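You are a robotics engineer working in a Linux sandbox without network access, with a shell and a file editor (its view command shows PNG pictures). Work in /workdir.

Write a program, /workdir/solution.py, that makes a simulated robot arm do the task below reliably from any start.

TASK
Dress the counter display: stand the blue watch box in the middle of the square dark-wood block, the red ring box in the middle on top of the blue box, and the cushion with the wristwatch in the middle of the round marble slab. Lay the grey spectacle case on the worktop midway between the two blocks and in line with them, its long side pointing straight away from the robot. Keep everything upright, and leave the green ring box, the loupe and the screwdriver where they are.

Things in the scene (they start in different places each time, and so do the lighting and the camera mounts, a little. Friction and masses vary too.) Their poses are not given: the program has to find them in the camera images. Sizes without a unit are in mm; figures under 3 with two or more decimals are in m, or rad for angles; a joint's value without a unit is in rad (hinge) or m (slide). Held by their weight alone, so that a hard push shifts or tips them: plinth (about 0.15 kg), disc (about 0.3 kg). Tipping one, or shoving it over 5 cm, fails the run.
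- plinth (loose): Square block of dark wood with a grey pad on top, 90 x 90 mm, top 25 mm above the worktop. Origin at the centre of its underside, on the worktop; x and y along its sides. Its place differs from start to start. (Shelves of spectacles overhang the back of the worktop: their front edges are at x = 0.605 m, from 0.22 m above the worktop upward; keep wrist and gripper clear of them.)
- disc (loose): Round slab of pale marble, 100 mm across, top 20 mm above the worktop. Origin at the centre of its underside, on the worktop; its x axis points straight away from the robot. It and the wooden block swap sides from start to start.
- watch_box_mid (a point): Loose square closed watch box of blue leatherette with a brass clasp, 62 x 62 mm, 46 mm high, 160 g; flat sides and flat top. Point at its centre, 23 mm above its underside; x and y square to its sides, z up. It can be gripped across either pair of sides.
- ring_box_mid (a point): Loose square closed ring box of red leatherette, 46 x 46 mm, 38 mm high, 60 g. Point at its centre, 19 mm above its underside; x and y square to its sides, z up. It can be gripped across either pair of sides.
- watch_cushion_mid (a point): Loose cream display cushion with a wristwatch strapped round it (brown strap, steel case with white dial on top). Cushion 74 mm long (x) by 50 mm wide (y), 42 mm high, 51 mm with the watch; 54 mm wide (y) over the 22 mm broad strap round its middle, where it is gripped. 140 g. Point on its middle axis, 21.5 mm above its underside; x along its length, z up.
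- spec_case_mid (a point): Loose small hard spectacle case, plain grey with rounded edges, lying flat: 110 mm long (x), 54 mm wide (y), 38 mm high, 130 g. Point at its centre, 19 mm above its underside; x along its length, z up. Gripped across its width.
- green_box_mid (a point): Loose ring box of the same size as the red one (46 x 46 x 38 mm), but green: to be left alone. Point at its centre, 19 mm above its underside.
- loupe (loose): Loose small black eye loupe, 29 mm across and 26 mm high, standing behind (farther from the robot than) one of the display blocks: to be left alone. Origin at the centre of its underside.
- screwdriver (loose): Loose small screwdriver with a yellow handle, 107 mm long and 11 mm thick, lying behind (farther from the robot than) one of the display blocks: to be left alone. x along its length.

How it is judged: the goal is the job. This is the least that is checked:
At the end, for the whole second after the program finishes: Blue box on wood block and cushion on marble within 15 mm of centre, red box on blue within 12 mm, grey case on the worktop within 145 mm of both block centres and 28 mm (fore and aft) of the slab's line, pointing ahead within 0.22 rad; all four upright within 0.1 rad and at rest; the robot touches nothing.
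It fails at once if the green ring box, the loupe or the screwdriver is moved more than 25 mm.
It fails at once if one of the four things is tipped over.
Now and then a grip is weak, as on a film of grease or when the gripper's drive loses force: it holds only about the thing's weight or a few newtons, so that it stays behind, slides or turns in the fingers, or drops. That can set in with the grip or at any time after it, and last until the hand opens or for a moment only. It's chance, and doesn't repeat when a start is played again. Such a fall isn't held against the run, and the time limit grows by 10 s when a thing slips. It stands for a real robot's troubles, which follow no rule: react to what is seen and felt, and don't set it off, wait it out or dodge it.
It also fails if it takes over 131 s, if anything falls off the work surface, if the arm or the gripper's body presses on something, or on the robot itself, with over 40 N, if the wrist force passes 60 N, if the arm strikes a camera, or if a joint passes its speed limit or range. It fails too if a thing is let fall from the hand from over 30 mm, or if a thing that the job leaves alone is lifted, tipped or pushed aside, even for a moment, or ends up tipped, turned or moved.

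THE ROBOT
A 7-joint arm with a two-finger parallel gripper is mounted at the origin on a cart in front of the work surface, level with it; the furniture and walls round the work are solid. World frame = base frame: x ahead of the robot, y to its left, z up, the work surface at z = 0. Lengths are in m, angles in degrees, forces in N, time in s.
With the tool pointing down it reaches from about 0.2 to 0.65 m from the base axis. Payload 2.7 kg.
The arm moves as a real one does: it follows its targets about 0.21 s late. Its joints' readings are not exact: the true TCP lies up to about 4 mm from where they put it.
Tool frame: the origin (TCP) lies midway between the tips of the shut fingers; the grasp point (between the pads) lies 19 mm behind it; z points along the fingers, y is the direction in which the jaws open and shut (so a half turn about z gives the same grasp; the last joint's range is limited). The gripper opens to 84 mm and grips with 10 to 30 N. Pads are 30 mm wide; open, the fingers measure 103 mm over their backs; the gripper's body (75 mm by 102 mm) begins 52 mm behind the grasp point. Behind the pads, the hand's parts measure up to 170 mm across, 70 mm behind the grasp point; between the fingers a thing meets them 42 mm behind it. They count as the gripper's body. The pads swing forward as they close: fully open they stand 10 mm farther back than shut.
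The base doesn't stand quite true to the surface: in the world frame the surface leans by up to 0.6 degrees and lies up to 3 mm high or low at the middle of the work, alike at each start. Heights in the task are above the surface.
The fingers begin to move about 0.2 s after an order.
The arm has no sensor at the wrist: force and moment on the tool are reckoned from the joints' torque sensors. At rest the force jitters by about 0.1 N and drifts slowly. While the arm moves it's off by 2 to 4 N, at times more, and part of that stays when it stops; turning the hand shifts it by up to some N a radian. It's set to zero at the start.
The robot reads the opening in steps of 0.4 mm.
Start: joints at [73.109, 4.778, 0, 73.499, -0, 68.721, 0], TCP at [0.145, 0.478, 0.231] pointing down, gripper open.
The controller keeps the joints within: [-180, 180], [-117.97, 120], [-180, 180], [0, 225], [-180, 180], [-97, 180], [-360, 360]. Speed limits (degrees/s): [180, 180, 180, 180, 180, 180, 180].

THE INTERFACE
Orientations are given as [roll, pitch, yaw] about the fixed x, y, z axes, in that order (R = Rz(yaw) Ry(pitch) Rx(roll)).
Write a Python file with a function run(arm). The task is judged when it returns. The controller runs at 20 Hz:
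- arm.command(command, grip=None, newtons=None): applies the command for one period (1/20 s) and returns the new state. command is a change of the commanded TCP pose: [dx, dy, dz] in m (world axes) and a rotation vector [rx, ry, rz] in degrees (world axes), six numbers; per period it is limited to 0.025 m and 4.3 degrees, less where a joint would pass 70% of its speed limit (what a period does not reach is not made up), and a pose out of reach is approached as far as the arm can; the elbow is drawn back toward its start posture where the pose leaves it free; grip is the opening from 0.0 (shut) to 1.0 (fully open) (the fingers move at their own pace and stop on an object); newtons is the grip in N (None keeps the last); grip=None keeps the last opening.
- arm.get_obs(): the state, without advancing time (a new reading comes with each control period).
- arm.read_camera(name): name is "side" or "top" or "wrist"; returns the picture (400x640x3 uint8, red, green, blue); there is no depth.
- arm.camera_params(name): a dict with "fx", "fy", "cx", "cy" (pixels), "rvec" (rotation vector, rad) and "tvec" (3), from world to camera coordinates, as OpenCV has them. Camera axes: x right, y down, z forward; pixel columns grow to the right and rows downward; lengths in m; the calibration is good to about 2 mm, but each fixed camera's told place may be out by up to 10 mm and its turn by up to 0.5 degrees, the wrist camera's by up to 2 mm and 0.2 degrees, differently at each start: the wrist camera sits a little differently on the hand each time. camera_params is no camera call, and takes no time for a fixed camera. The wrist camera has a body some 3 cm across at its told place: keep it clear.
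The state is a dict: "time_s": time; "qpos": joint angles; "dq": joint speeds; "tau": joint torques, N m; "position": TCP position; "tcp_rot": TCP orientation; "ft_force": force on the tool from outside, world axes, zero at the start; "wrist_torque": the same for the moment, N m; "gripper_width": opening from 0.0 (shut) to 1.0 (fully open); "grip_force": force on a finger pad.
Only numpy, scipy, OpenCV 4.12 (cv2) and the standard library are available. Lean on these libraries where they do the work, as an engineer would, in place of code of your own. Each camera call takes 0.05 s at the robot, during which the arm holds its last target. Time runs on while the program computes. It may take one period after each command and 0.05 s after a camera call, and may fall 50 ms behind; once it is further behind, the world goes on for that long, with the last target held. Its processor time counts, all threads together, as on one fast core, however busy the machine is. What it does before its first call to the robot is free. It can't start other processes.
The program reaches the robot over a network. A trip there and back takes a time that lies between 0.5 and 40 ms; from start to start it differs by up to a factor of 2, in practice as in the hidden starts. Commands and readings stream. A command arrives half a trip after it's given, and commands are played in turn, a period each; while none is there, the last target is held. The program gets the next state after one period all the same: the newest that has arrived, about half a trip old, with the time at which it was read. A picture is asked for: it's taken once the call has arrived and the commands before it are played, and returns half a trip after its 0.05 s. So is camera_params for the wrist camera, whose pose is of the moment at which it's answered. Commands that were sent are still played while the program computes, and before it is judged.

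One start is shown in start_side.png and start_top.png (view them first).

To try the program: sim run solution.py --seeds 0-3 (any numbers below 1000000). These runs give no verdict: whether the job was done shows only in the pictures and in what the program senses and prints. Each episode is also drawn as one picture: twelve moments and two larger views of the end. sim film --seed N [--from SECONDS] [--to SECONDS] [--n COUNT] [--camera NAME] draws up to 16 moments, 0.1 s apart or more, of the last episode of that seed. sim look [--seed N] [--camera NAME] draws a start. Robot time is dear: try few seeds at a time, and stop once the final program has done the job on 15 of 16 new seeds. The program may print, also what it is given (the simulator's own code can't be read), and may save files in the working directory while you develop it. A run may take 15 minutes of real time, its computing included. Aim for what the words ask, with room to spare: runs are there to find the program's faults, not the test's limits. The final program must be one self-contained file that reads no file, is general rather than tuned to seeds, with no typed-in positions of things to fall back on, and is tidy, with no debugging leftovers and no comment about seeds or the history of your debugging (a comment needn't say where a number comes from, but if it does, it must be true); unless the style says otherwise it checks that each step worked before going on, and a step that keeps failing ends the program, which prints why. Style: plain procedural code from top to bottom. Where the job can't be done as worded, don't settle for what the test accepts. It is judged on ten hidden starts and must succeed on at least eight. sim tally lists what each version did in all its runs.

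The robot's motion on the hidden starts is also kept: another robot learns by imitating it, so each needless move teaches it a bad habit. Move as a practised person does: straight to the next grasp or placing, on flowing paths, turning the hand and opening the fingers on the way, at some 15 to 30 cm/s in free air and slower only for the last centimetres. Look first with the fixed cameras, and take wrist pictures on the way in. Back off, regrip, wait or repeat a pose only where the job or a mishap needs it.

View /workdir/start_side.png

View /workdir/start_top.png

```bash
cd /workdir; ls -la; sim --help; sim run --help; sim look --help; sim film --help; nproc; python3 -c "import cv2,scipy;print(cv2.__version__,scipy.__version__)"
```

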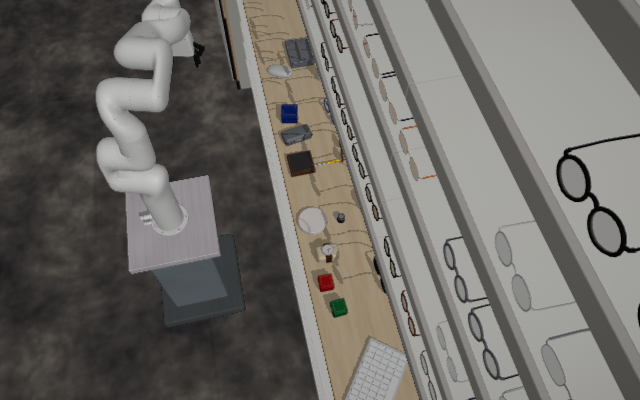

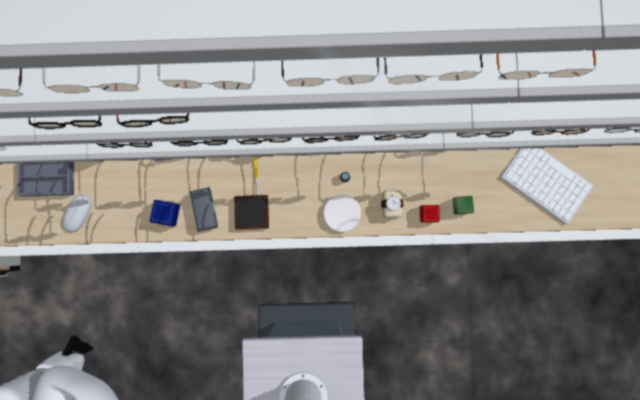

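```text
total 564
drwxr-xr-x  3 agent agent   4096 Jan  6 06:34 .
drwxr-xr-x 23 root  root    4096 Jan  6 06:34 ..
drwxr-xr-x  2 agent agent   4096 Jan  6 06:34 pics
-rw-r--r--  1 agent agent 304074 Jan  1  1970 start_side.png
-rw-r--r--  1 agent agent 256987 Jan  1  1970 start_top.png
usage: sim [-h] {run,look,film,tally} ...

positional arguments:
  {run,look,film,tally}

options:
  -h, --help            show this help message and exit
usage: sim run [-h] [--seeds SEEDS] [--film] program

positional arguments:
  program

options:
  -h, --help     show this help message and exit
  --seeds SEEDS
  --film
usage: sim look [-h] [--seed SEED] [--camera CAMERA]

options:
  -h, --help       show this help message and exit
  --seed SEED
  --camera CAMERA
usage: sim film [-h] [--seed SEED] [--from START] [--to STOP] [--n N]
                [--camera CAMERA]

options:
  -h, --help       show this help message and exit
  --seed SEED
  --from START
  --to STOP
  --n N
  --camera CAMERA
4
4.12.0 1.16.1
```

```bash
cd /workdir; mkdir -p d; cat > cap.py <<'E'
import numpy as np, cv2, pickle, time, os
def run(arm):
    o=arm.get_obs(); print(o)
    D={'obs':o}
    for c in ('top','side','wrist'):
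        D[c]=arm.read_camera(c); D[c+'_p']=arm.camera_params(c); print(c,D[c+'_p'])
    pickle.dump(D,open('d/s_%d.pkl'%(time.time()*1000),'wb'))
E
sim run cap.py --seeds 0-1; ls d pics; for s in 2 3; do sim look --seed $s --camera top; done; sim tally
```

```text
seed 0: ran (1.61 s)
  peaks (forces smoothed over 0.04 s; joint_speed as a share of its limit): {'wrist_N': 0.02, 'joint_speed': 0.0}
  printed:
    {'time_s': 0.0, 'qpos': array([7.31089329e+01, 4.77825363e+00, 9.27438852e-04, 7.34992305e+01,
           1.69686220e-07, 6.87192575e+01, 9.07322482e-04]), 'dq': array([-0.11809912, -0.03968574, -0.09691605,  0.01794225,  0.05673606,
            0.19098456,  0.00424915]), 'tau': array([ 1.62558370e-01, -2.11970287e+01,  1.17594585e-01,  1.58300472e+01,
            8.25313966e-02, -1.56335624e+00,  5.91872803e-03]), 'position': array([0.145271  , 0.47843924, 0.23132241]), 'tcp_rot': array([-1.79999923e+02, -1.71939944e-03,  7.31089498e+01]), 'ft_force': array([0., 0., 0.]), 'wrist_torque': array([-0.00150537, -0.00097373, -0.00226432]), 'grip_force': 0.0, 'gripper_width': 1.001607142857143}
    top {'fx': 512.7742963866481, 'fy': 512.7742963866481, 'cx': 310.83419068904226, 'cy': 201.18498418398204, 'rvec': array([ 2.18232055, -2.18218463,  0.09657868]), 'tvec': array([-0.02686494,  0.53901198,  1.31786016])}
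    side {'fx': 509.30044964119475, 'fy': 509.30044964119475, 'cx': 319.2918597477825, 'cy': 195.7108655803822, 'rvec': array([ 2.58477895, -0.38351869,  0.09164303]), 'tvec': array([-0.50189656,  0.10896975,  1.73049288])}
    wrist {'fx': 280.5483444183723, 'fy': 280.5483444183723, 'cx': 319.9707938335663, 'cy': 202.28839863490532, 'rvec': array([-2.56743859,  0.3818664 ,  0.10878279]), 'tvec': array([-0.00292655,  0.32181787,  0.60208245])}
seed 1: ran (1.61 s)
  peaks (forces smoothed over 0.04 s; joint_speed as a share of its limit): {'wrist_N': 0.02, 'joint_speed': 0.0}
  printed:
    {'time_s': 0.0, 'qpos': array([ 7.31095193e+01,  4.77879100e+00,  1.09695774e-04,  7.34986468e+01,
            1.65811602e-04,  6.87208085e+01, -2.51677827e-04]), 'dq': array([-0.10193874,  0.00135583,  0.11392744,  0.11354624,  0.07060824,
            0.10709959,  0.03591027]), 'tau': array([ 1.63418740e-01, -2.11906267e+01,  1.20672245e-01,  1.58376680e+01,
            8.82341884e-02, -1.56089744e+00,  5.81849043e-03]), 'position': array([0.14526914, 0.47842834, 0.23131135]), 'tcp_rot': array([-1.79999836e+02,  9.52621208e-04,  7.31098201e+01]), 'ft_force': array([0., 0., 0.]), 'wrist_torque': array([ 0.00223445, -0.00511233,  0.00151253]), 'grip_force': 0.0, 'gripper_width': 1.001607142857143}
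    top {'fx': 512.7742963866481, 'fy': 512.7742963866481, 'cx': 310.83419068904226, 'cy': 201.18498418398204, 'rvec': array([ 2.1749065 , -2.21655385,  0.07286699]), 'tvec': array([-0.0300185 ,  0.50199592,  1.32304831])}
    side {'fx': 509.30044964119475, 'fy': 509.30044964119475, 'cx': 319.2918597477825, 'cy': 195.7108655803822, 'rvec': array([ 2.61219825, -0.35401342,  0.09318648]), 'tvec': array([-0.51525312,  0.07686725,  1.74992612])}
    wrist {'fx': 280.5483444183723, 'fy': 280.5483444183723, 'cx': 319.9707938335663, 'cy': 202.28839863490532, 'rvec': array([-2.56743859,  0.3818664 ,  0.10878279]), 'tvec': array([-0.00292583,  0.32181768,  0.60208345])}
2 run
d:
s_1799217290342.pkl
s_1799217290449.pkl

pics:
picture: /workdir/pics/look_1.png
picture: /workdir/pics/look_2.png
version 1, cap.py: 2 runs, on seeds 0-1; peak wrist force 0 N, highest fall 0 mm, largest shift of a thing to be left alone 0 mm
The program as it stands hasn't run.
```

```bash
cd /workdir; for s in 4 5 6 7 8 9; do sim look --seed $s --camera top; done; python3 - <<'E'
import cv2,numpy as np,pickle,glob
ims=[cv2.imread(f'pics/look_{i}.png') for i in range(1,9)]
print(ims[0].shape)
ims=[cv2.resize(i[110:280],None,fx=1.5,fy=1.5,interpolation=cv2.INTER_CUBIC) for i in ims]
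cv2.imwrite('d/m.png',np.vstack([np.hstack(ims[i:i+2]) for i in range(0,8,2)]))
D=pickle.load(open(sorted(glob.glob('d/s_*'))[0],'rb'))
cv2.imwrite('d/w.png',D['wrist'][...,::-1])
from scipy.spatial.transform import Rotation as R
for c in ('top','side','wrist'):
    p=D[c+'_p'];Rm=cv2.Rodrigues(p['rvec'])[0];C=-Rm.T@p['tvec'];print(c,C,Rm)
Rt=R.from_euler('xyz',D['obs']['tcp_rot'],degrees=True).as_matrix()
print(Rt.T@(C-D['obs']['position']),Rt.T@Rm.T)
E
```

View /workdir/d/m.png

View /workdir/d/w.png

```text
picture: /workdir/pics/look_3.png
picture: /workdir/pics/look_4.png
picture: /workdir/pics/look_5.png
picture: /workdir/pics/look_6.png
picture: /workdir/pics/look_7.png
picture: /workdir/pics/look_8.png
(400, 640, 3)
top [ 0.42876659 -0.01866319  1.35787405] [[-1.89055344e-04 -9.99981376e-01  6.10008918e-03]
 [-9.96610500e-01 -3.13410775e-04 -8.22642857e-02]
 [ 8.22646655e-02 -6.09496543e-03 -9.96591880e-01]]
side [ 0.26872718 -0.89837237  1.54243087] [[ 0.95759847 -0.28796045 -0.00916209]
 [-0.25271026 -0.824254   -0.50669801]
 [ 0.1383571   0.48752859 -0.86207493]]
wrist [0.17459765 0.56255765 0.34514218] [[ 9.56650507e-01 -2.91237393e-01 -7.66536190e-04]
 [-2.47920553e-01 -8.15739722e-01  5.22593633e-01]
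 [-1.52824101e-01 -4.99749424e-01 -8.52581555e-01]]
[ 0.08901381  0.00362048 -0.1138171 ] [[-7.15718121e-04 -8.52566191e-01 -5.22618770e-01]
 [ 9.99999451e-01 -2.10308238e-04 -1.02640025e-03]
 [ 7.65163118e-04 -5.22619217e-01  8.52565873e-01]]
```

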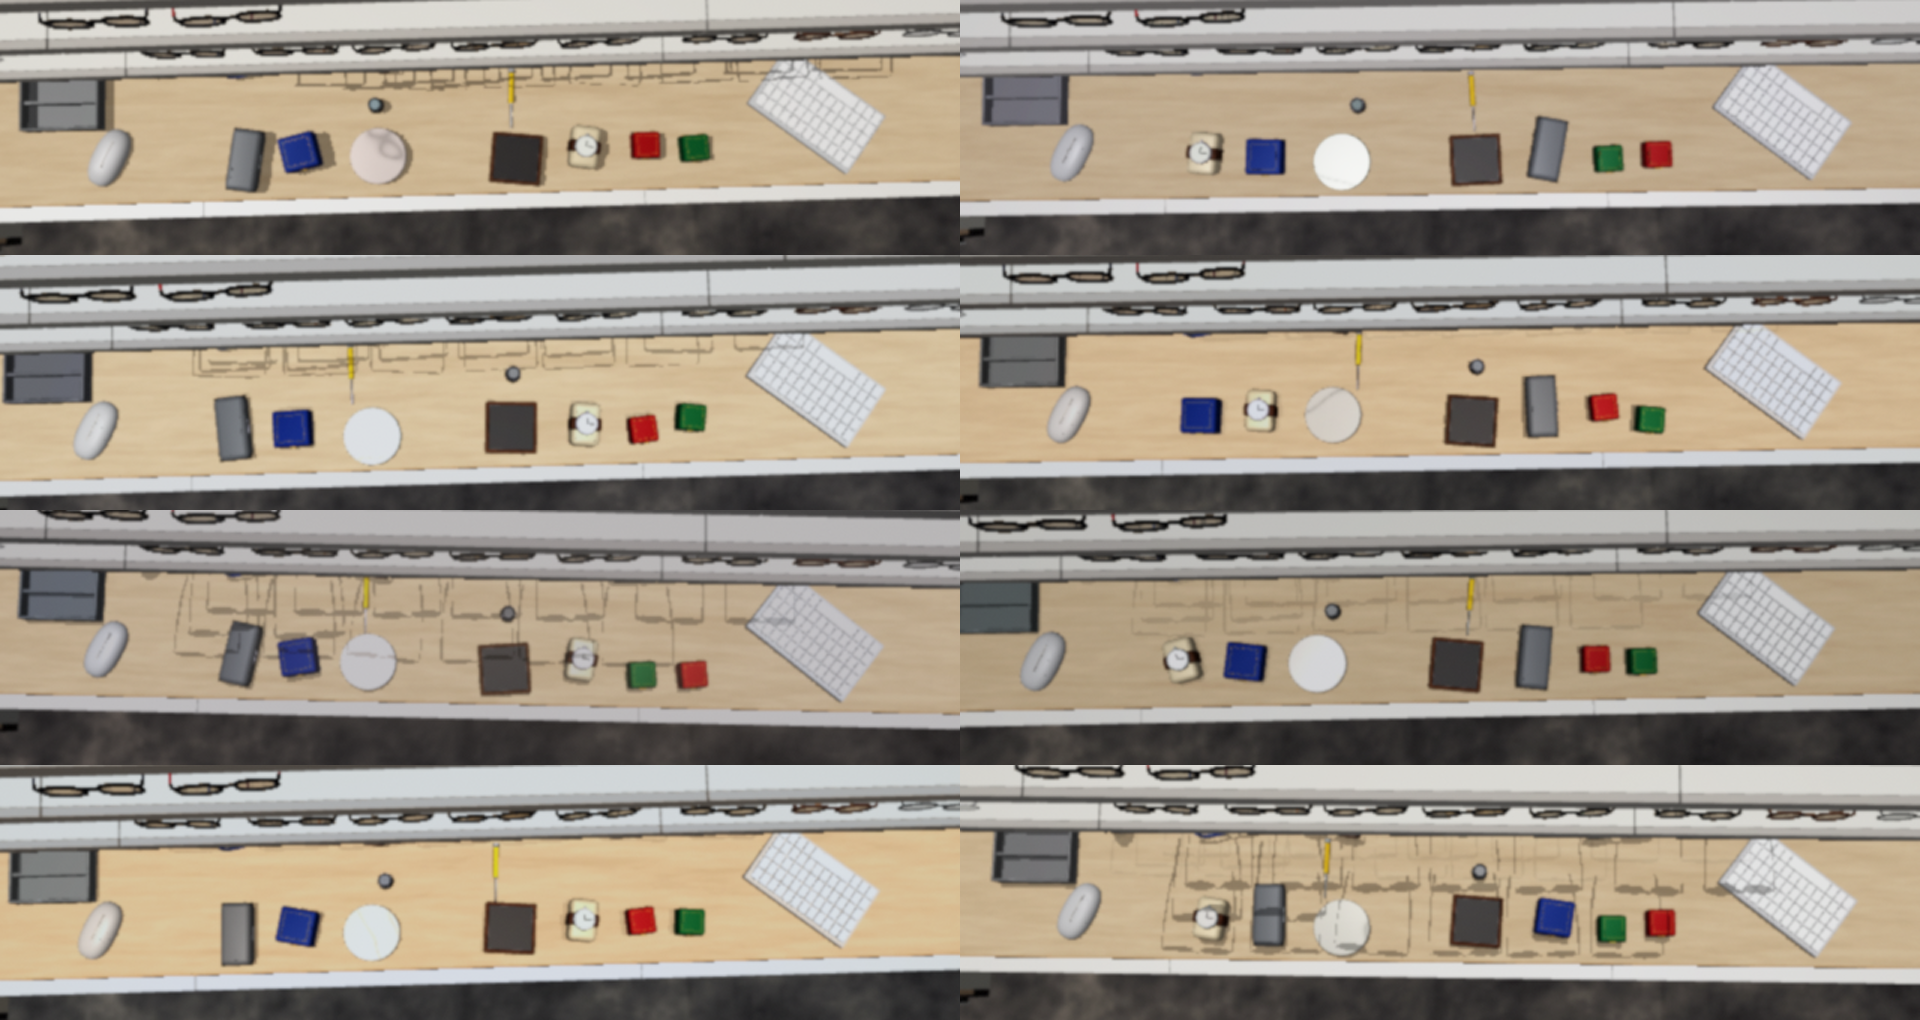

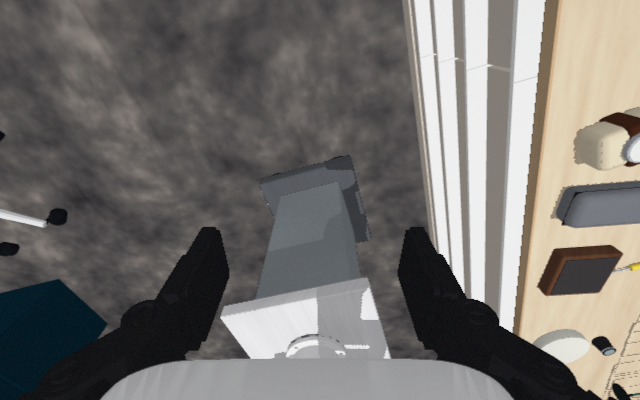

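```bash
cd /workdir; cat > cap.py <<'E'
import numpy as np, cv2, pickle, time
from scipy.spatial.transform import Rotation as R
def run(arm):
    o=arm.get_obs(); D={'pics':[],'log':[]}
    for c in ('top','side'):
        D[c]=arm.read_camera(c); D[c+'_p']=arm.camera_params(c)
    cur=np.r_[o['position'],o['tcp_rot'][2]]
    def step(t,g=None):
        d=t-cur; cur[:]=t
        o=arm.command([*d[:3],0,0,d[3]],grip=g); D['log'].append((cur.copy(),o))
    def pic(tag):
        o0=arm.get_obs();p0=arm.camera_params('wrist');o1=arm.get_obs(); im=arm.read_camera('wrist');o2=arm.get_obs(); p1=arm.camera_params('wrist')
        D['pics'].append(dict(tag=tag,im=im,p0=p0,p=p1,o=[o0,o1,o2,arm.get_obs()],k=len(D['log'])))
    def go(t,T,g=None,mid=False):
        a=cur.copy();n=int(T*20);t=np.array(t,float)
        for i in range(1,n+1):
            s=i/n;step(a+(t-a)*(3*s*s-2*s**3),g)
            if mid and i==n//2: pic('mov')
        for i in range(9): step(t)
    go([0.44,0.30,0.11,0],2.2); pic('s')
    for y,g in zip((0.21,0.12,-0.12,-0.22,-0.35),(0.9,0.8,0.7,0.55,1.0)):
        go([0.44,y,0.11,0],1.3 if y==-0.12 else 0.8,g,mid=y in(-0.12,0.12)); pic('s')
    D['top2']=arm.read_camera('top');D['side2']=arm.read_camera('side')
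    pickle.dump(D,open('d/v_%d.pkl'%(time.time()*1000),'wb'))
E
sim run cap.py --seeds 6-7;  sim run cap.py --seeds 9; python3 - <<'E'
import cv2,numpy as np,pickle,glob
np.set_printoptions(precision=4,suppress=True,linewidth=200)
for j,f in enumerate(sorted(glob.glob('d/v_*'))):
    D=pickle.load(open(f,'rb'))
    ims=[p['im'] for p in D['pics']]+[D['top2']]
    cv2.imwrite(f'd/m{j}.png',np.vstack([np.hstack(ims[i:i+3]) for i in (0,3,6)])[...,::-1])
    for p in D['pics']:
        C=lambda p:-cv2.Rodrigues(p['rvec'])[0].T@p['tvec']
        print(p['tag'],[round(o['time_s'],3) for o in p['o']],D['log'][p['k']][1]['time_s'] if p['k']<len(D['log']) else 0,C(p['p0']),C(p['p']),p['o'][0]['position'],p['o'][3]['position'])
for c,o in D['log'][:130:2]: print(round(o['time_s'],3),c,o['position'],o['tcp_rot'][2].round(1),o['ft_force'].round(1),round(o['gripper_width'],3))
E
```

View /workdir/d/m0.png

View /workdir/d/m2.png

```text
seed 6: ran (12.46 s)
  peaks (forces smoothed over 0.04 s; joint_speed as a share of its limit): {'wrist_N': 1.08, 'joint_speed': 0.18}
seed 7: ran (12.42 s)
  peaks (forces smoothed over 0.04 s; joint_speed as a share of its limit): {'wrist_N': 1.09, 'joint_speed': 0.18}
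seed 6 drawn, picture: /workdir/pics/film_4_6.png
seed 7 drawn, picture: /workdir/pics/film_4_7.png
2 run
seed 9: ran (12.46 s)
  peaks (forces smoothed over 0.04 s; joint_speed as a share of its limit): {'wrist_N': 1.09, 'joint_speed': 0.18}
seed 9 drawn, picture: /workdir/pics/film_5_9.png
1 run
s [2.817, 2.858, 2.95, 2.992] 3.0417 [0.5289 0.2965 0.2238] [0.529  0.2964 0.2238] [0.4398 0.3    0.11  ] [0.44 0.3  0.11]
s [4.242, 4.292, 4.383, 4.417] 4.4667 [0.5291 0.2066 0.2239] [0.529  0.2064 0.2238] [0.4401 0.2103 0.11  ] [0.44   0.2101 0.11  ]
mov [4.817, 4.858, 4.95, 4.992] 5.0417 [0.529  0.1905 0.2238] [0.5292 0.1744 0.2238] [0.44   0.1985 0.11  ] [0.4402 0.1771 0.11  ]
s [5.842, 5.892, 5.975, 6.017] 6.0667 [0.529  0.1166 0.2238] [0.529  0.1164 0.2238] [0.44   0.1203 0.11  ] [0.44   0.1201 0.11  ]
mov [6.667, 6.708, 6.8, 6.842] 6.8917 [0.5297 0.0496 0.2238] [0.5298 0.0194 0.2239] [0.4406 0.0629 0.11  ] [0.4408 0.0214 0.11  ]
s [7.942, 7.983, 8.075, 8.117] 8.1667 [ 0.529  -0.1234  0.2238] [ 0.529  -0.1236  0.2238] [ 0.44   -0.1197  0.11  ] [ 0.44   -0.1199  0.11  ]
s [9.367, 9.417, 9.508, 9.542] 9.5917 [ 0.529  -0.2234  0.2238] [ 0.529  -0.2236  0.2238] [ 0.44   -0.2197  0.11  ] [ 0.44   -0.2199  0.11  ]
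s [10.792, 10.833, 10.925, 10.967] 0 [ 0.5289 -0.3534  0.2238] [ 0.529  -0.3535  0.2238] [ 0.4399 -0.3496  0.1099] [ 0.4399 -0.3499  0.11  ]
s [2.808, 2.85, 2.942, 2.975] 3.025 [0.5289 0.2965 0.2238] [0.529  0.2964 0.2238] [0.4398 0.3    0.11  ] [0.44 0.3  0.11]
s [4.225, 4.267, 4.358, 4.392] 4.4417 [0.5291 0.2065 0.2239] [0.529  0.2064 0.2239] [0.4401 0.2103 0.11  ] [0.44   0.2101 0.11  ]
mov [4.792, 4.833, 4.925, 4.958] 5.0083 [0.529  0.1905 0.2238] [0.5292 0.1744 0.2238] [0.44   0.1985 0.11  ] [0.4402 0.178  0.11  ]
s [5.808, 5.85, 5.942, 5.983] 6.0333 [0.529  0.1165 0.2239] [0.529  0.1164 0.2238] [0.44   0.1203 0.11  ] [0.44 0.12 0.11]
mov [6.633, 6.675, 6.767, 6.808] 6.8583 [0.5297 0.0496 0.2238] [0.5298 0.0194 0.2239] [0.4406 0.0629 0.11  ] [0.4408 0.0214 0.11  ]
s [7.908, 7.95, 8.042, 8.083] 8.1333 [ 0.529  -0.1234  0.2238] [ 0.529  -0.1236  0.2238] [ 0.44   -0.1197  0.11  ] [ 0.44   -0.1199  0.11  ]
s [9.333, 9.375, 9.467, 9.508] 9.5583 [ 0.529  -0.2234  0.2238] [ 0.529  -0.2236  0.2238] [ 0.44   -0.2197  0.11  ] [ 0.44   -0.2199  0.11  ]
s [10.758, 10.8, 10.892, 10.933] 0 [ 0.5289 -0.3534  0.2238] [ 0.529  -0.3535  0.2238] [ 0.4399 -0.3496  0.1099] [ 0.44   -0.3499  0.11  ]
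s [2.817, 2.858, 2.95, 2.992] 3.0417 [0.5289 0.2965 0.2238] [0.529  0.2964 0.2238] [0.4398 0.3    0.11  ] [0.44 0.3  0.11]
s [4.242, 4.292, 4.383, 4.417] 4.4667 [0.5291 0.2065 0.2238] [0.529  0.2064 0.2238] [0.4401 0.2103 0.11  ] [0.44 0.21 0.11]
mov [4.817, 4.858, 4.95, 4.992] 5.0417 [0.529  0.1905 0.2238] [0.5292 0.1744 0.2238] [0.44   0.1985 0.11  ] [0.4402 0.1771 0.11  ]
s [5.842, 5.892, 5.975, 6.017] 6.0667 [0.5291 0.1165 0.2238] [0.529  0.1164 0.2238] [0.4401 0.1203 0.11  ] [0.44   0.1201 0.11  ]
mov [6.667, 6.708, 6.8, 6.842] 6.8917 [0.5297 0.0496 0.2238] [0.5298 0.0194 0.2239] [0.4406 0.0629 0.11  ] [0.4408 0.0214 0.11  ]
s [7.942, 7.983, 8.075, 8.117] 8.1667 [ 0.529  -0.1234  0.2238] [ 0.529  -0.1236  0.2238] [ 0.44   -0.1197  0.11  ] [ 0.44 -0.12  0.11]
s [9.367, 9.417, 9.508, 9.542] 9.5917 [ 0.529  -0.2234  0.2238] [ 0.529  -0.2236  0.2238] [ 0.44   -0.2197  0.11  ] [ 0.44 -0.22  0.11]
s [10.792, 10.833, 10.925, 10.967] 0 [ 0.529  -0.3534  0.2237] [ 0.529  -0.3536  0.2238] [ 0.4399 -0.3496  0.1099] [ 0.44   -0.3499  0.1099]
0.217 [ 0.1457  0.4782  0.2311 72.9999] [0.1453 0.4784 0.2313] 73.1 [-0.   0.   0.1] 1.002
0.317 [ 0.1492  0.4761  0.2297 72.1382] [0.1453 0.4784 0.2313] 73.1 [-0.   0.   0.1] 1.002
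0.417 [ 0.1558  0.4721  0.227  70.4937] [0.146 0.478 0.231] 72.9 [-0.4 -0.4  0.2] 1.002
0.517 [ 0.1653  0.4663  0.2231 68.1489] [0.1486 0.4764 0.2299] 72.2 [-1.7  0.2  0.2] 1.002
0.617 [ 0.1772  0.4591  0.2182 65.1861] [0.1539 0.4733 0.2277] 70.9 [-2.5  0.8 -0.7] 1.002
0.717 [ 0.1913  0.4506  0.2124 61.6878] [0.1621 0.4685 0.2244] 68.9 [-2.2 -0.3 -0.4] 1.002
0.817 [ 0.2072  0.4409  0.2058 57.7363] [0.1728 0.4621 0.22  ] 66.3 [-1.8  0.3  0. ] 1.002
0.917 [ 0.2247  0.4304  0.1986 53.414 ] [0.1858 0.4544 0.2147] 63.1 [-2.2  0.3  0.4] 1.002
1.017 [ 0.2433  0.4191  0.191  48.8033] [0.2008 0.4454 0.2086] 59.4 [-1.3 -0.4 -1.3] 1.002
1.117 [ 0.2627  0.4074  0.183  43.9867] [0.2174 0.4355 0.2017] 55.3 [-1.7 -0.5 -0.3] 1.002
1.217 [ 0.2826  0.3953  0.1748 39.0465] [0.2353 0.4248 0.1944] 50.8 [-2.1 -0.2  0.2] 1.002
1.317 [ 0.3027  0.3831  0.1665 34.065 ] [0.2542 0.4134 0.1866] 46.2 [-2.3 -0.7 -0.8] 1.002
1.417 [ 0.3226  0.3711  0.1583 29.1248] [0.2737 0.4017 0.1786] 41.3 [-2.9 -0.7 -1.1] 1.002
1.517 [ 0.342   0.3593  0.1503 24.3081] [0.2936 0.3897 0.1704] 36.4 [-2.2 -0.7 -1.2] 1.002
1.617 [ 0.3606  0.3481  0.1427 19.6975] [0.3134 0.3777 0.1623] 31.5 [-2.5 -1.3 -1.3] 1.002
1.717 [ 0.378   0.3375  0.1355 15.3752] [0.3328 0.3659 0.1543] 26.7 [-3.8 -0.9 -0.5] 1.002
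1.817 [ 0.3939  0.3279  0.129  11.4237] [0.3516 0.3544 0.1465] 22.0 [-3.1 -2.5 -0.4] 1.002
1.917 [0.4081 0.3193 0.1232 7.9253] [0.3694 0.3435 0.1392] 17.6 [-3.6 -1.5  0.3] 1.002
2.017 [0.42   0.3121 0.1182 4.9626] [0.3858 0.3334 0.1324] 13.5 [-3.6 -2.5 -1.1] 1.002
2.117 [0.4294 0.3064 0.1143 2.6177] [0.4006 0.3243 0.1263] 9.8 [-3.2 -2.1 -0.9] 1.002
2.217 [0.4361 0.3024 0.1116 0.9733] [0.4134 0.3164 0.121 ] 6.6 [-3.2 -2.1 -0.8] 1.002
2.317 [0.4396 0.3003 0.1102 0.1116] [0.4238 0.3099 0.1167] 4.1 [-5.4 -1.1 -1.4] 1.002
2.417 [0.44 0.3  0.11 0.  ] [0.4315 0.3051 0.1134] 2.1 [-5.1 -0.7 -0.4] 1.002
2.517 [0.44 0.3  0.11 0.  ] [0.4364 0.302  0.1114] 0.9 [-5.1 -0.5 -1. ] 1.002
2.617 [0.44 0.3  0.11 0.  ] [0.4386 0.3006 0.1105] 0.4 [-5.2 -1.2 -1. ] 1.002
2.717 [0.44 0.3  0.11 0.  ] [0.4395 0.3002 0.1101] 0.1 [-5.1 -0.8 -0.7] 1.002
2.817 [0.44 0.3  0.11 0.  ] [0.4398 0.3    0.11  ] 0.0 [-5.1 -0.9 -0.6] 1.002
3.092 [0.44   0.2961 0.11   0.    ] [0.44 0.3  0.11] 0.0 [-5.  -0.8 -0.6] 1.002
3.192 [0.44   0.2859 0.11   0.    ] [0.44   0.2995 0.11  ] 0.0 [-4.5 -0.2 -0.9] 1.002
3.292 [0.44   0.2715 0.11   0.    ] [0.4399 0.2963 0.11  ] 0.1 [-4.4  0.2 -1.8] 0.917
3.392 [0.44  0.255 0.11  0.   ] [0.4399 0.2886 0.1099] 0.1 [-3.3 -1.  -1.6] 0.9
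3.492 [0.44   0.2385 0.11   0.    ] [0.4401 0.2765 0.11  ] 0.1 [-2.8 -1.  -1.6] 0.9
3.592 [0.44   0.2241 0.11   0.    ] [0.4402 0.2618 0.11  ] 0.0 [-2.6 -0.7 -1. ] 0.9
3.692 [0.44   0.2139 0.11   0.    ] [0.4404 0.2461 0.1101] 0.0 [-3.3 -1.2 -1. ] 0.9
3.792 [0.44 0.21 0.11 0.  ] [0.4404 0.2317 0.1101] -0.0 [-2.8 -2.4 -2. ] 0.9
3.892 [0.44 0.21 0.11 0.  ] [0.4404 0.2205 0.1101] -0.1 [-2.3 -2.2 -1.6] 0.9
3.992 [0.44 0.21 0.11 0.  ] [0.4403 0.2141 0.1101] -0.1 [-2.5 -0.8 -1.2] 0.9
4.092 [0.44 0.21 0.11 0.  ] [0.4402 0.2115 0.1101] -0.1 [-2.2  0.2 -1.4] 0.9
4.192 [0.44 0.21 0.11 0.  ] [0.4401 0.2105 0.1101] -0.0 [-2.4  0.3 -1.8] 0.9
4.467 [0.44  0.209 0.11  0.   ] [0.44 0.21 0.11] -0.0 [-2.7  0.3 -1.5] 0.9
4.567 [0.44   0.2017 0.11   0.    ] [0.44   0.2099 0.11  ] 0.0 [-2.6  0.3 -1.3] 0.9
4.667 [0.44   0.1891 0.11   0.    ] [0.4399 0.2084 0.1099] 0.0 [-2.8  0.1 -1.4] 0.892
4.767 [0.44   0.1734 0.11   0.    ] [0.4399 0.2029 0.11  ] 0.1 [-2.5 -0.9 -0.7] 0.799
5.042 [0.44   0.1566 0.11   0.    ] [0.4402 0.1725 0.11  ] -0.1 [-3.6 -1.7 -0.8] 0.799
5.142 [0.44   0.1409 0.11   0.    ] [0.4402 0.1671 0.11  ] -0.1 [-3.6 -0.4 -1. ] 0.799
5.242 [0.44   0.1283 0.11   0.    ] [0.4401 0.159  0.11  ] 0.1 [-3. -0. -1.] 0.799
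5.342 [0.44  0.121 0.11  0.   ] [0.4402 0.1469 0.11  ] 0.0 [-3.  -1.3 -1.2] 0.799
5.442 [0.44 0.12 0.11 0.  ] [0.4402 0.135  0.11  ] -0.0 [-2.5 -1.6 -1. ] 0.799
5.542 [0.44 0.12 0.11 0.  ] [0.4402 0.1265 0.11  ] -0.1 [-2.9 -2.4 -1.4] 0.799
5.642 [0.44 0.12 0.11 0.  ] [0.4402 0.1224 0.1101] -0.1 [-3.4 -1.2 -0.6] 0.799
5.742 [0.44 0.12 0.11 0.  ] [0.4401 0.1208 0.11  ] -0.0 [-2.7 -1.3 -1. ] 0.799
5.842 [0.44 0.12 0.11 0.  ] [0.4401 0.1203 0.11  ] -0.0 [-2.9 -1.3 -1.1] 0.799
6.117 [0.44  0.116 0.11  0.   ] [0.44 0.12 0.11] -0.0 [-3.1 -1.2 -1.2] 0.799
6.217 [0.44   0.1047 0.11   0.    ] [0.44   0.1195 0.11  ] 0.0 [-2.8 -0.8 -1.4] 0.799
6.317 [0.44   0.0876 0.11   0.    ] [0.44   0.116  0.1099] 0.1 [-3.1 -1.5 -1.8] 0.714
6.417 [0.44   0.0658 0.11   0.    ] [0.44   0.1073 0.11  ] 0.1 [-3.2 -1.  -1.3] 0.702
6.517 [0.44   0.0408 0.11   0.    ] [0.4402 0.0931 0.11  ] 0.1 [-2.  -0.1 -1.1] 0.702
6.617 [0.44   0.0138 0.11   0.    ] [0.4405 0.0739 0.11  ] 0.1 [-3.1 -0.2 -1.2] 0.702
6.892 [ 0.44   -0.0138  0.11    0.    ] [0.4407 0.0134 0.1101] -0.1 [-3.1 -2.7 -1. ] 0.702
6.992 [ 0.44   -0.0408  0.11    0.    ] [0.4404 0.0038 0.1101] -0.1 [-4.  -0.9 -0.6] 0.702
7.092 [ 0.44   -0.0658  0.11    0.    ] [ 0.4404 -0.0099  0.11  ] 0.1 [-2.4 -0.3 -0.8] 0.702
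7.192 [ 0.44   -0.0876  0.11    0.    ] [ 0.4406 -0.0308  0.11  ] 0.1 [-2.2 -1.5 -1.6] 0.702
7.292 [ 0.44   -0.1047  0.11    0.    ] [ 0.4408 -0.0541  0.11  ] 0.0 [-2.9 -0.6 -1.7] 0.702
7.392 [ 0.44  -0.116  0.11   0.   ] [ 0.4408 -0.076   0.11  ] -0.0 [-3.5 -2.  -0.7] 0.702
7.492 [ 0.44 -0.12  0.11  0.  ] [ 0.4406 -0.0945  0.11  ] -0.1 [-3.9 -1.8 -1.3] 0.702
```

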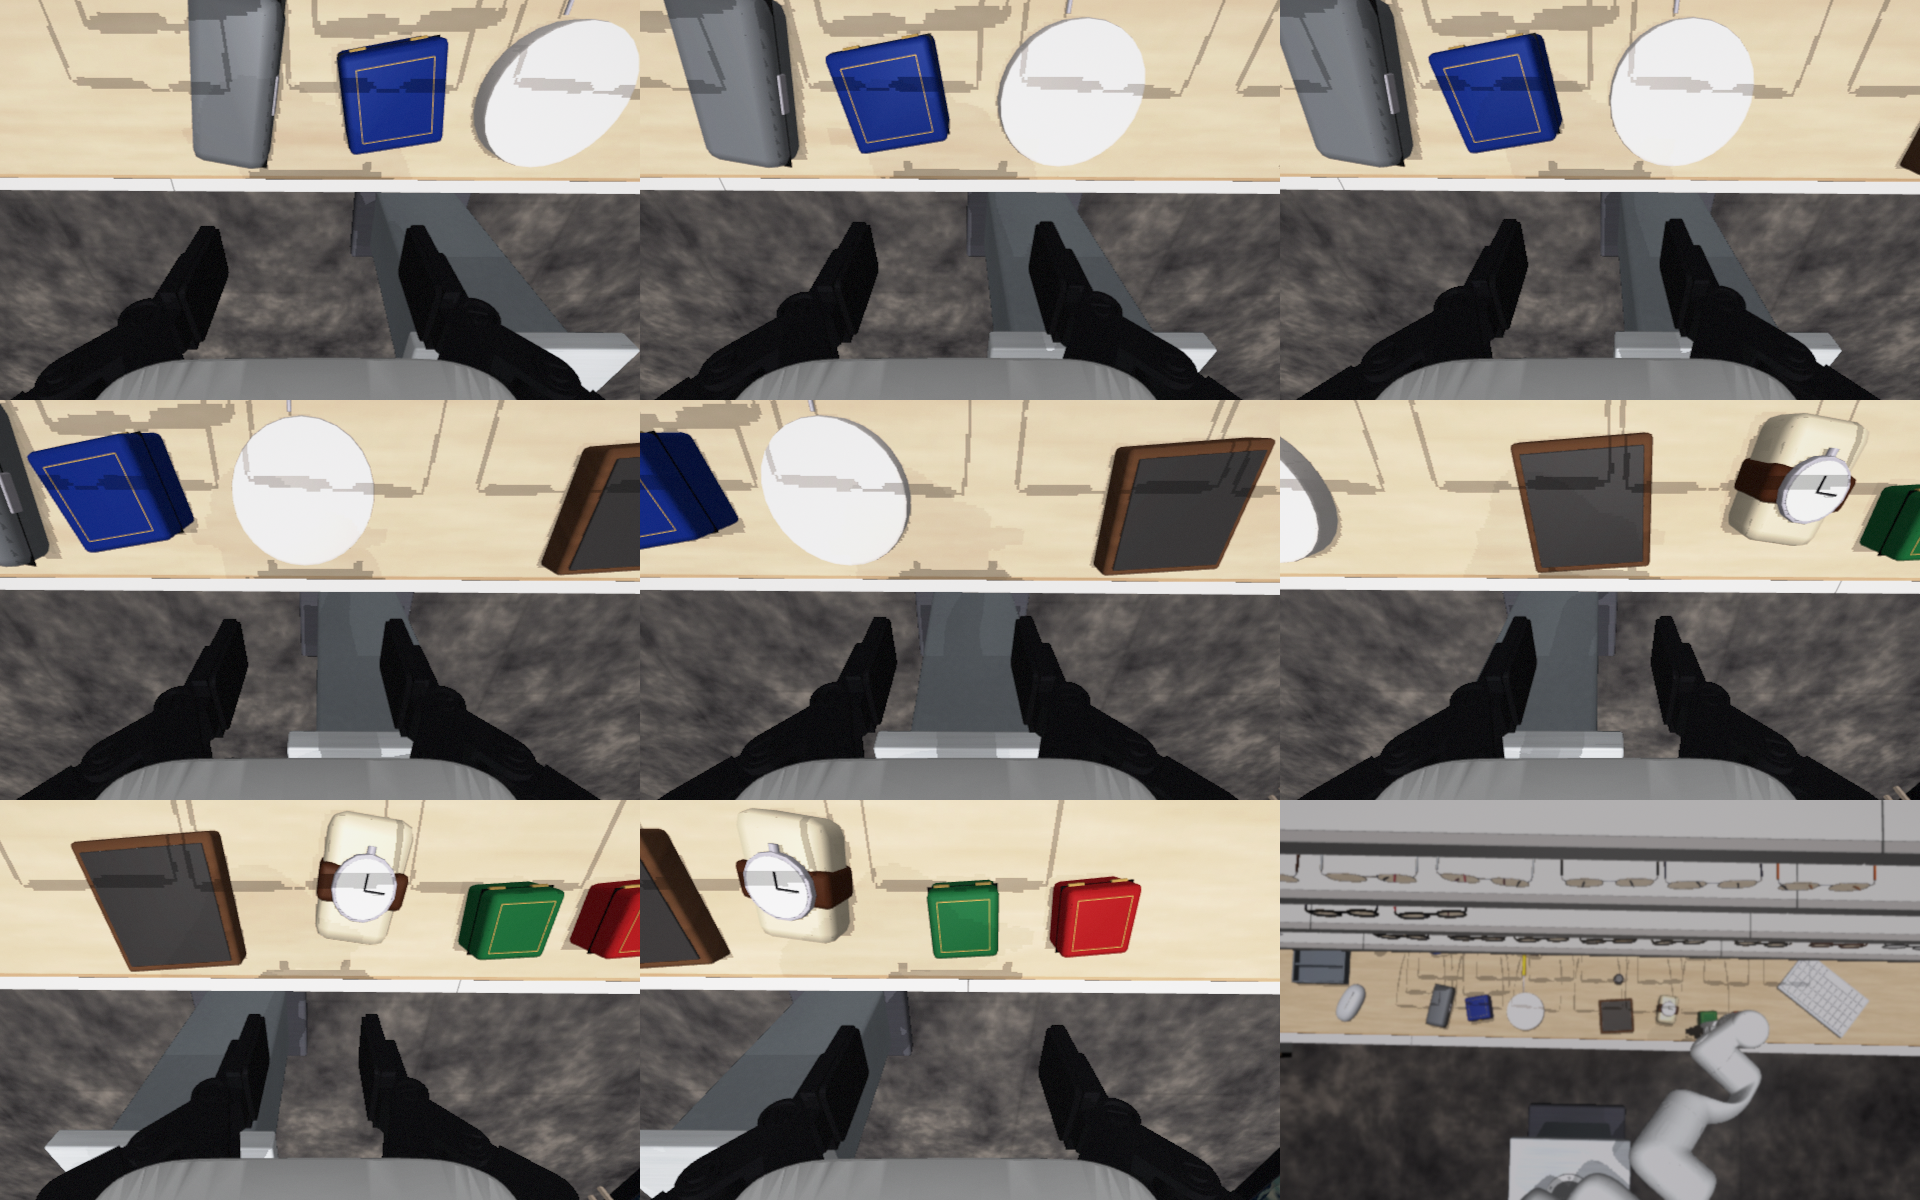

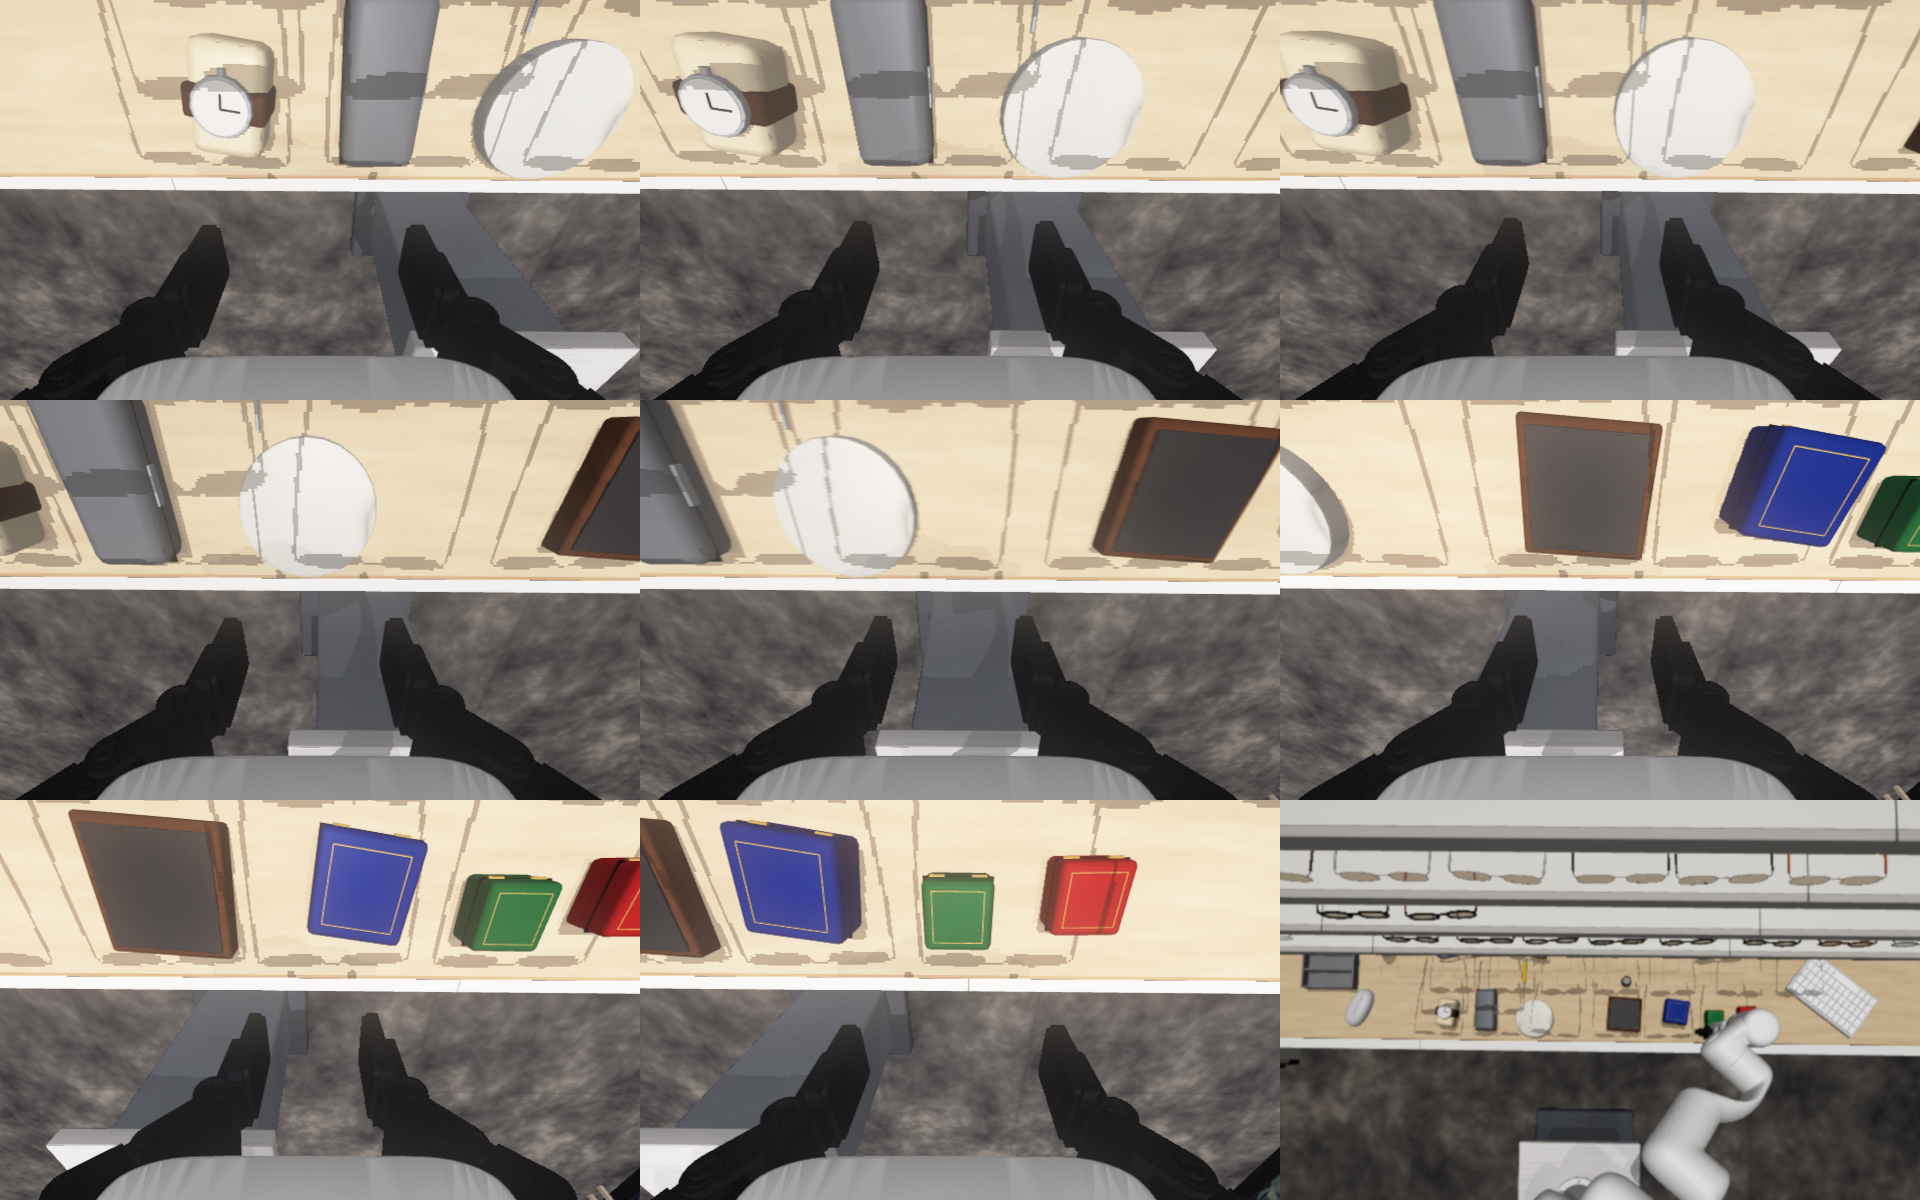

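```bash
cd /workdir; for s in $(seq 10 49); do sim look --seed $s --camera top >/dev/null; done; ls pics | wc -l; python3 - <<'E'
import cv2,numpy as np,pickle,glob
F=sorted(glob.glob('d/v_*'))
Ds=[pickle.load(open(f,'rb')) for f in F]
def crop(im,x,y,w=200,h=190): return cv2.resize(im[y:y+h,x:x+w],None,fx=3,fy=3,interpolation=cv2.INTER_CUBIC)
a=[crop(Ds[0]['pics'][6]['im'],260,0),crop(Ds[0]['pics'][5]['im'],420,0),crop(Ds[2]['pics'][1]['im'],0,0)]
b=[crop(Ds[0]['pics'][1]['im'],0,0),crop(Ds[0]['pics'][7]['im'],120,200),crop(Ds[1]['pics'][0]['im'],130,0)]
cv2.imwrite('d/m.png',np.vstack([np.hstack(a),np.hstack(b)])[...,::-1])
E
```

View /workdir/d/m.png

```text
51
```

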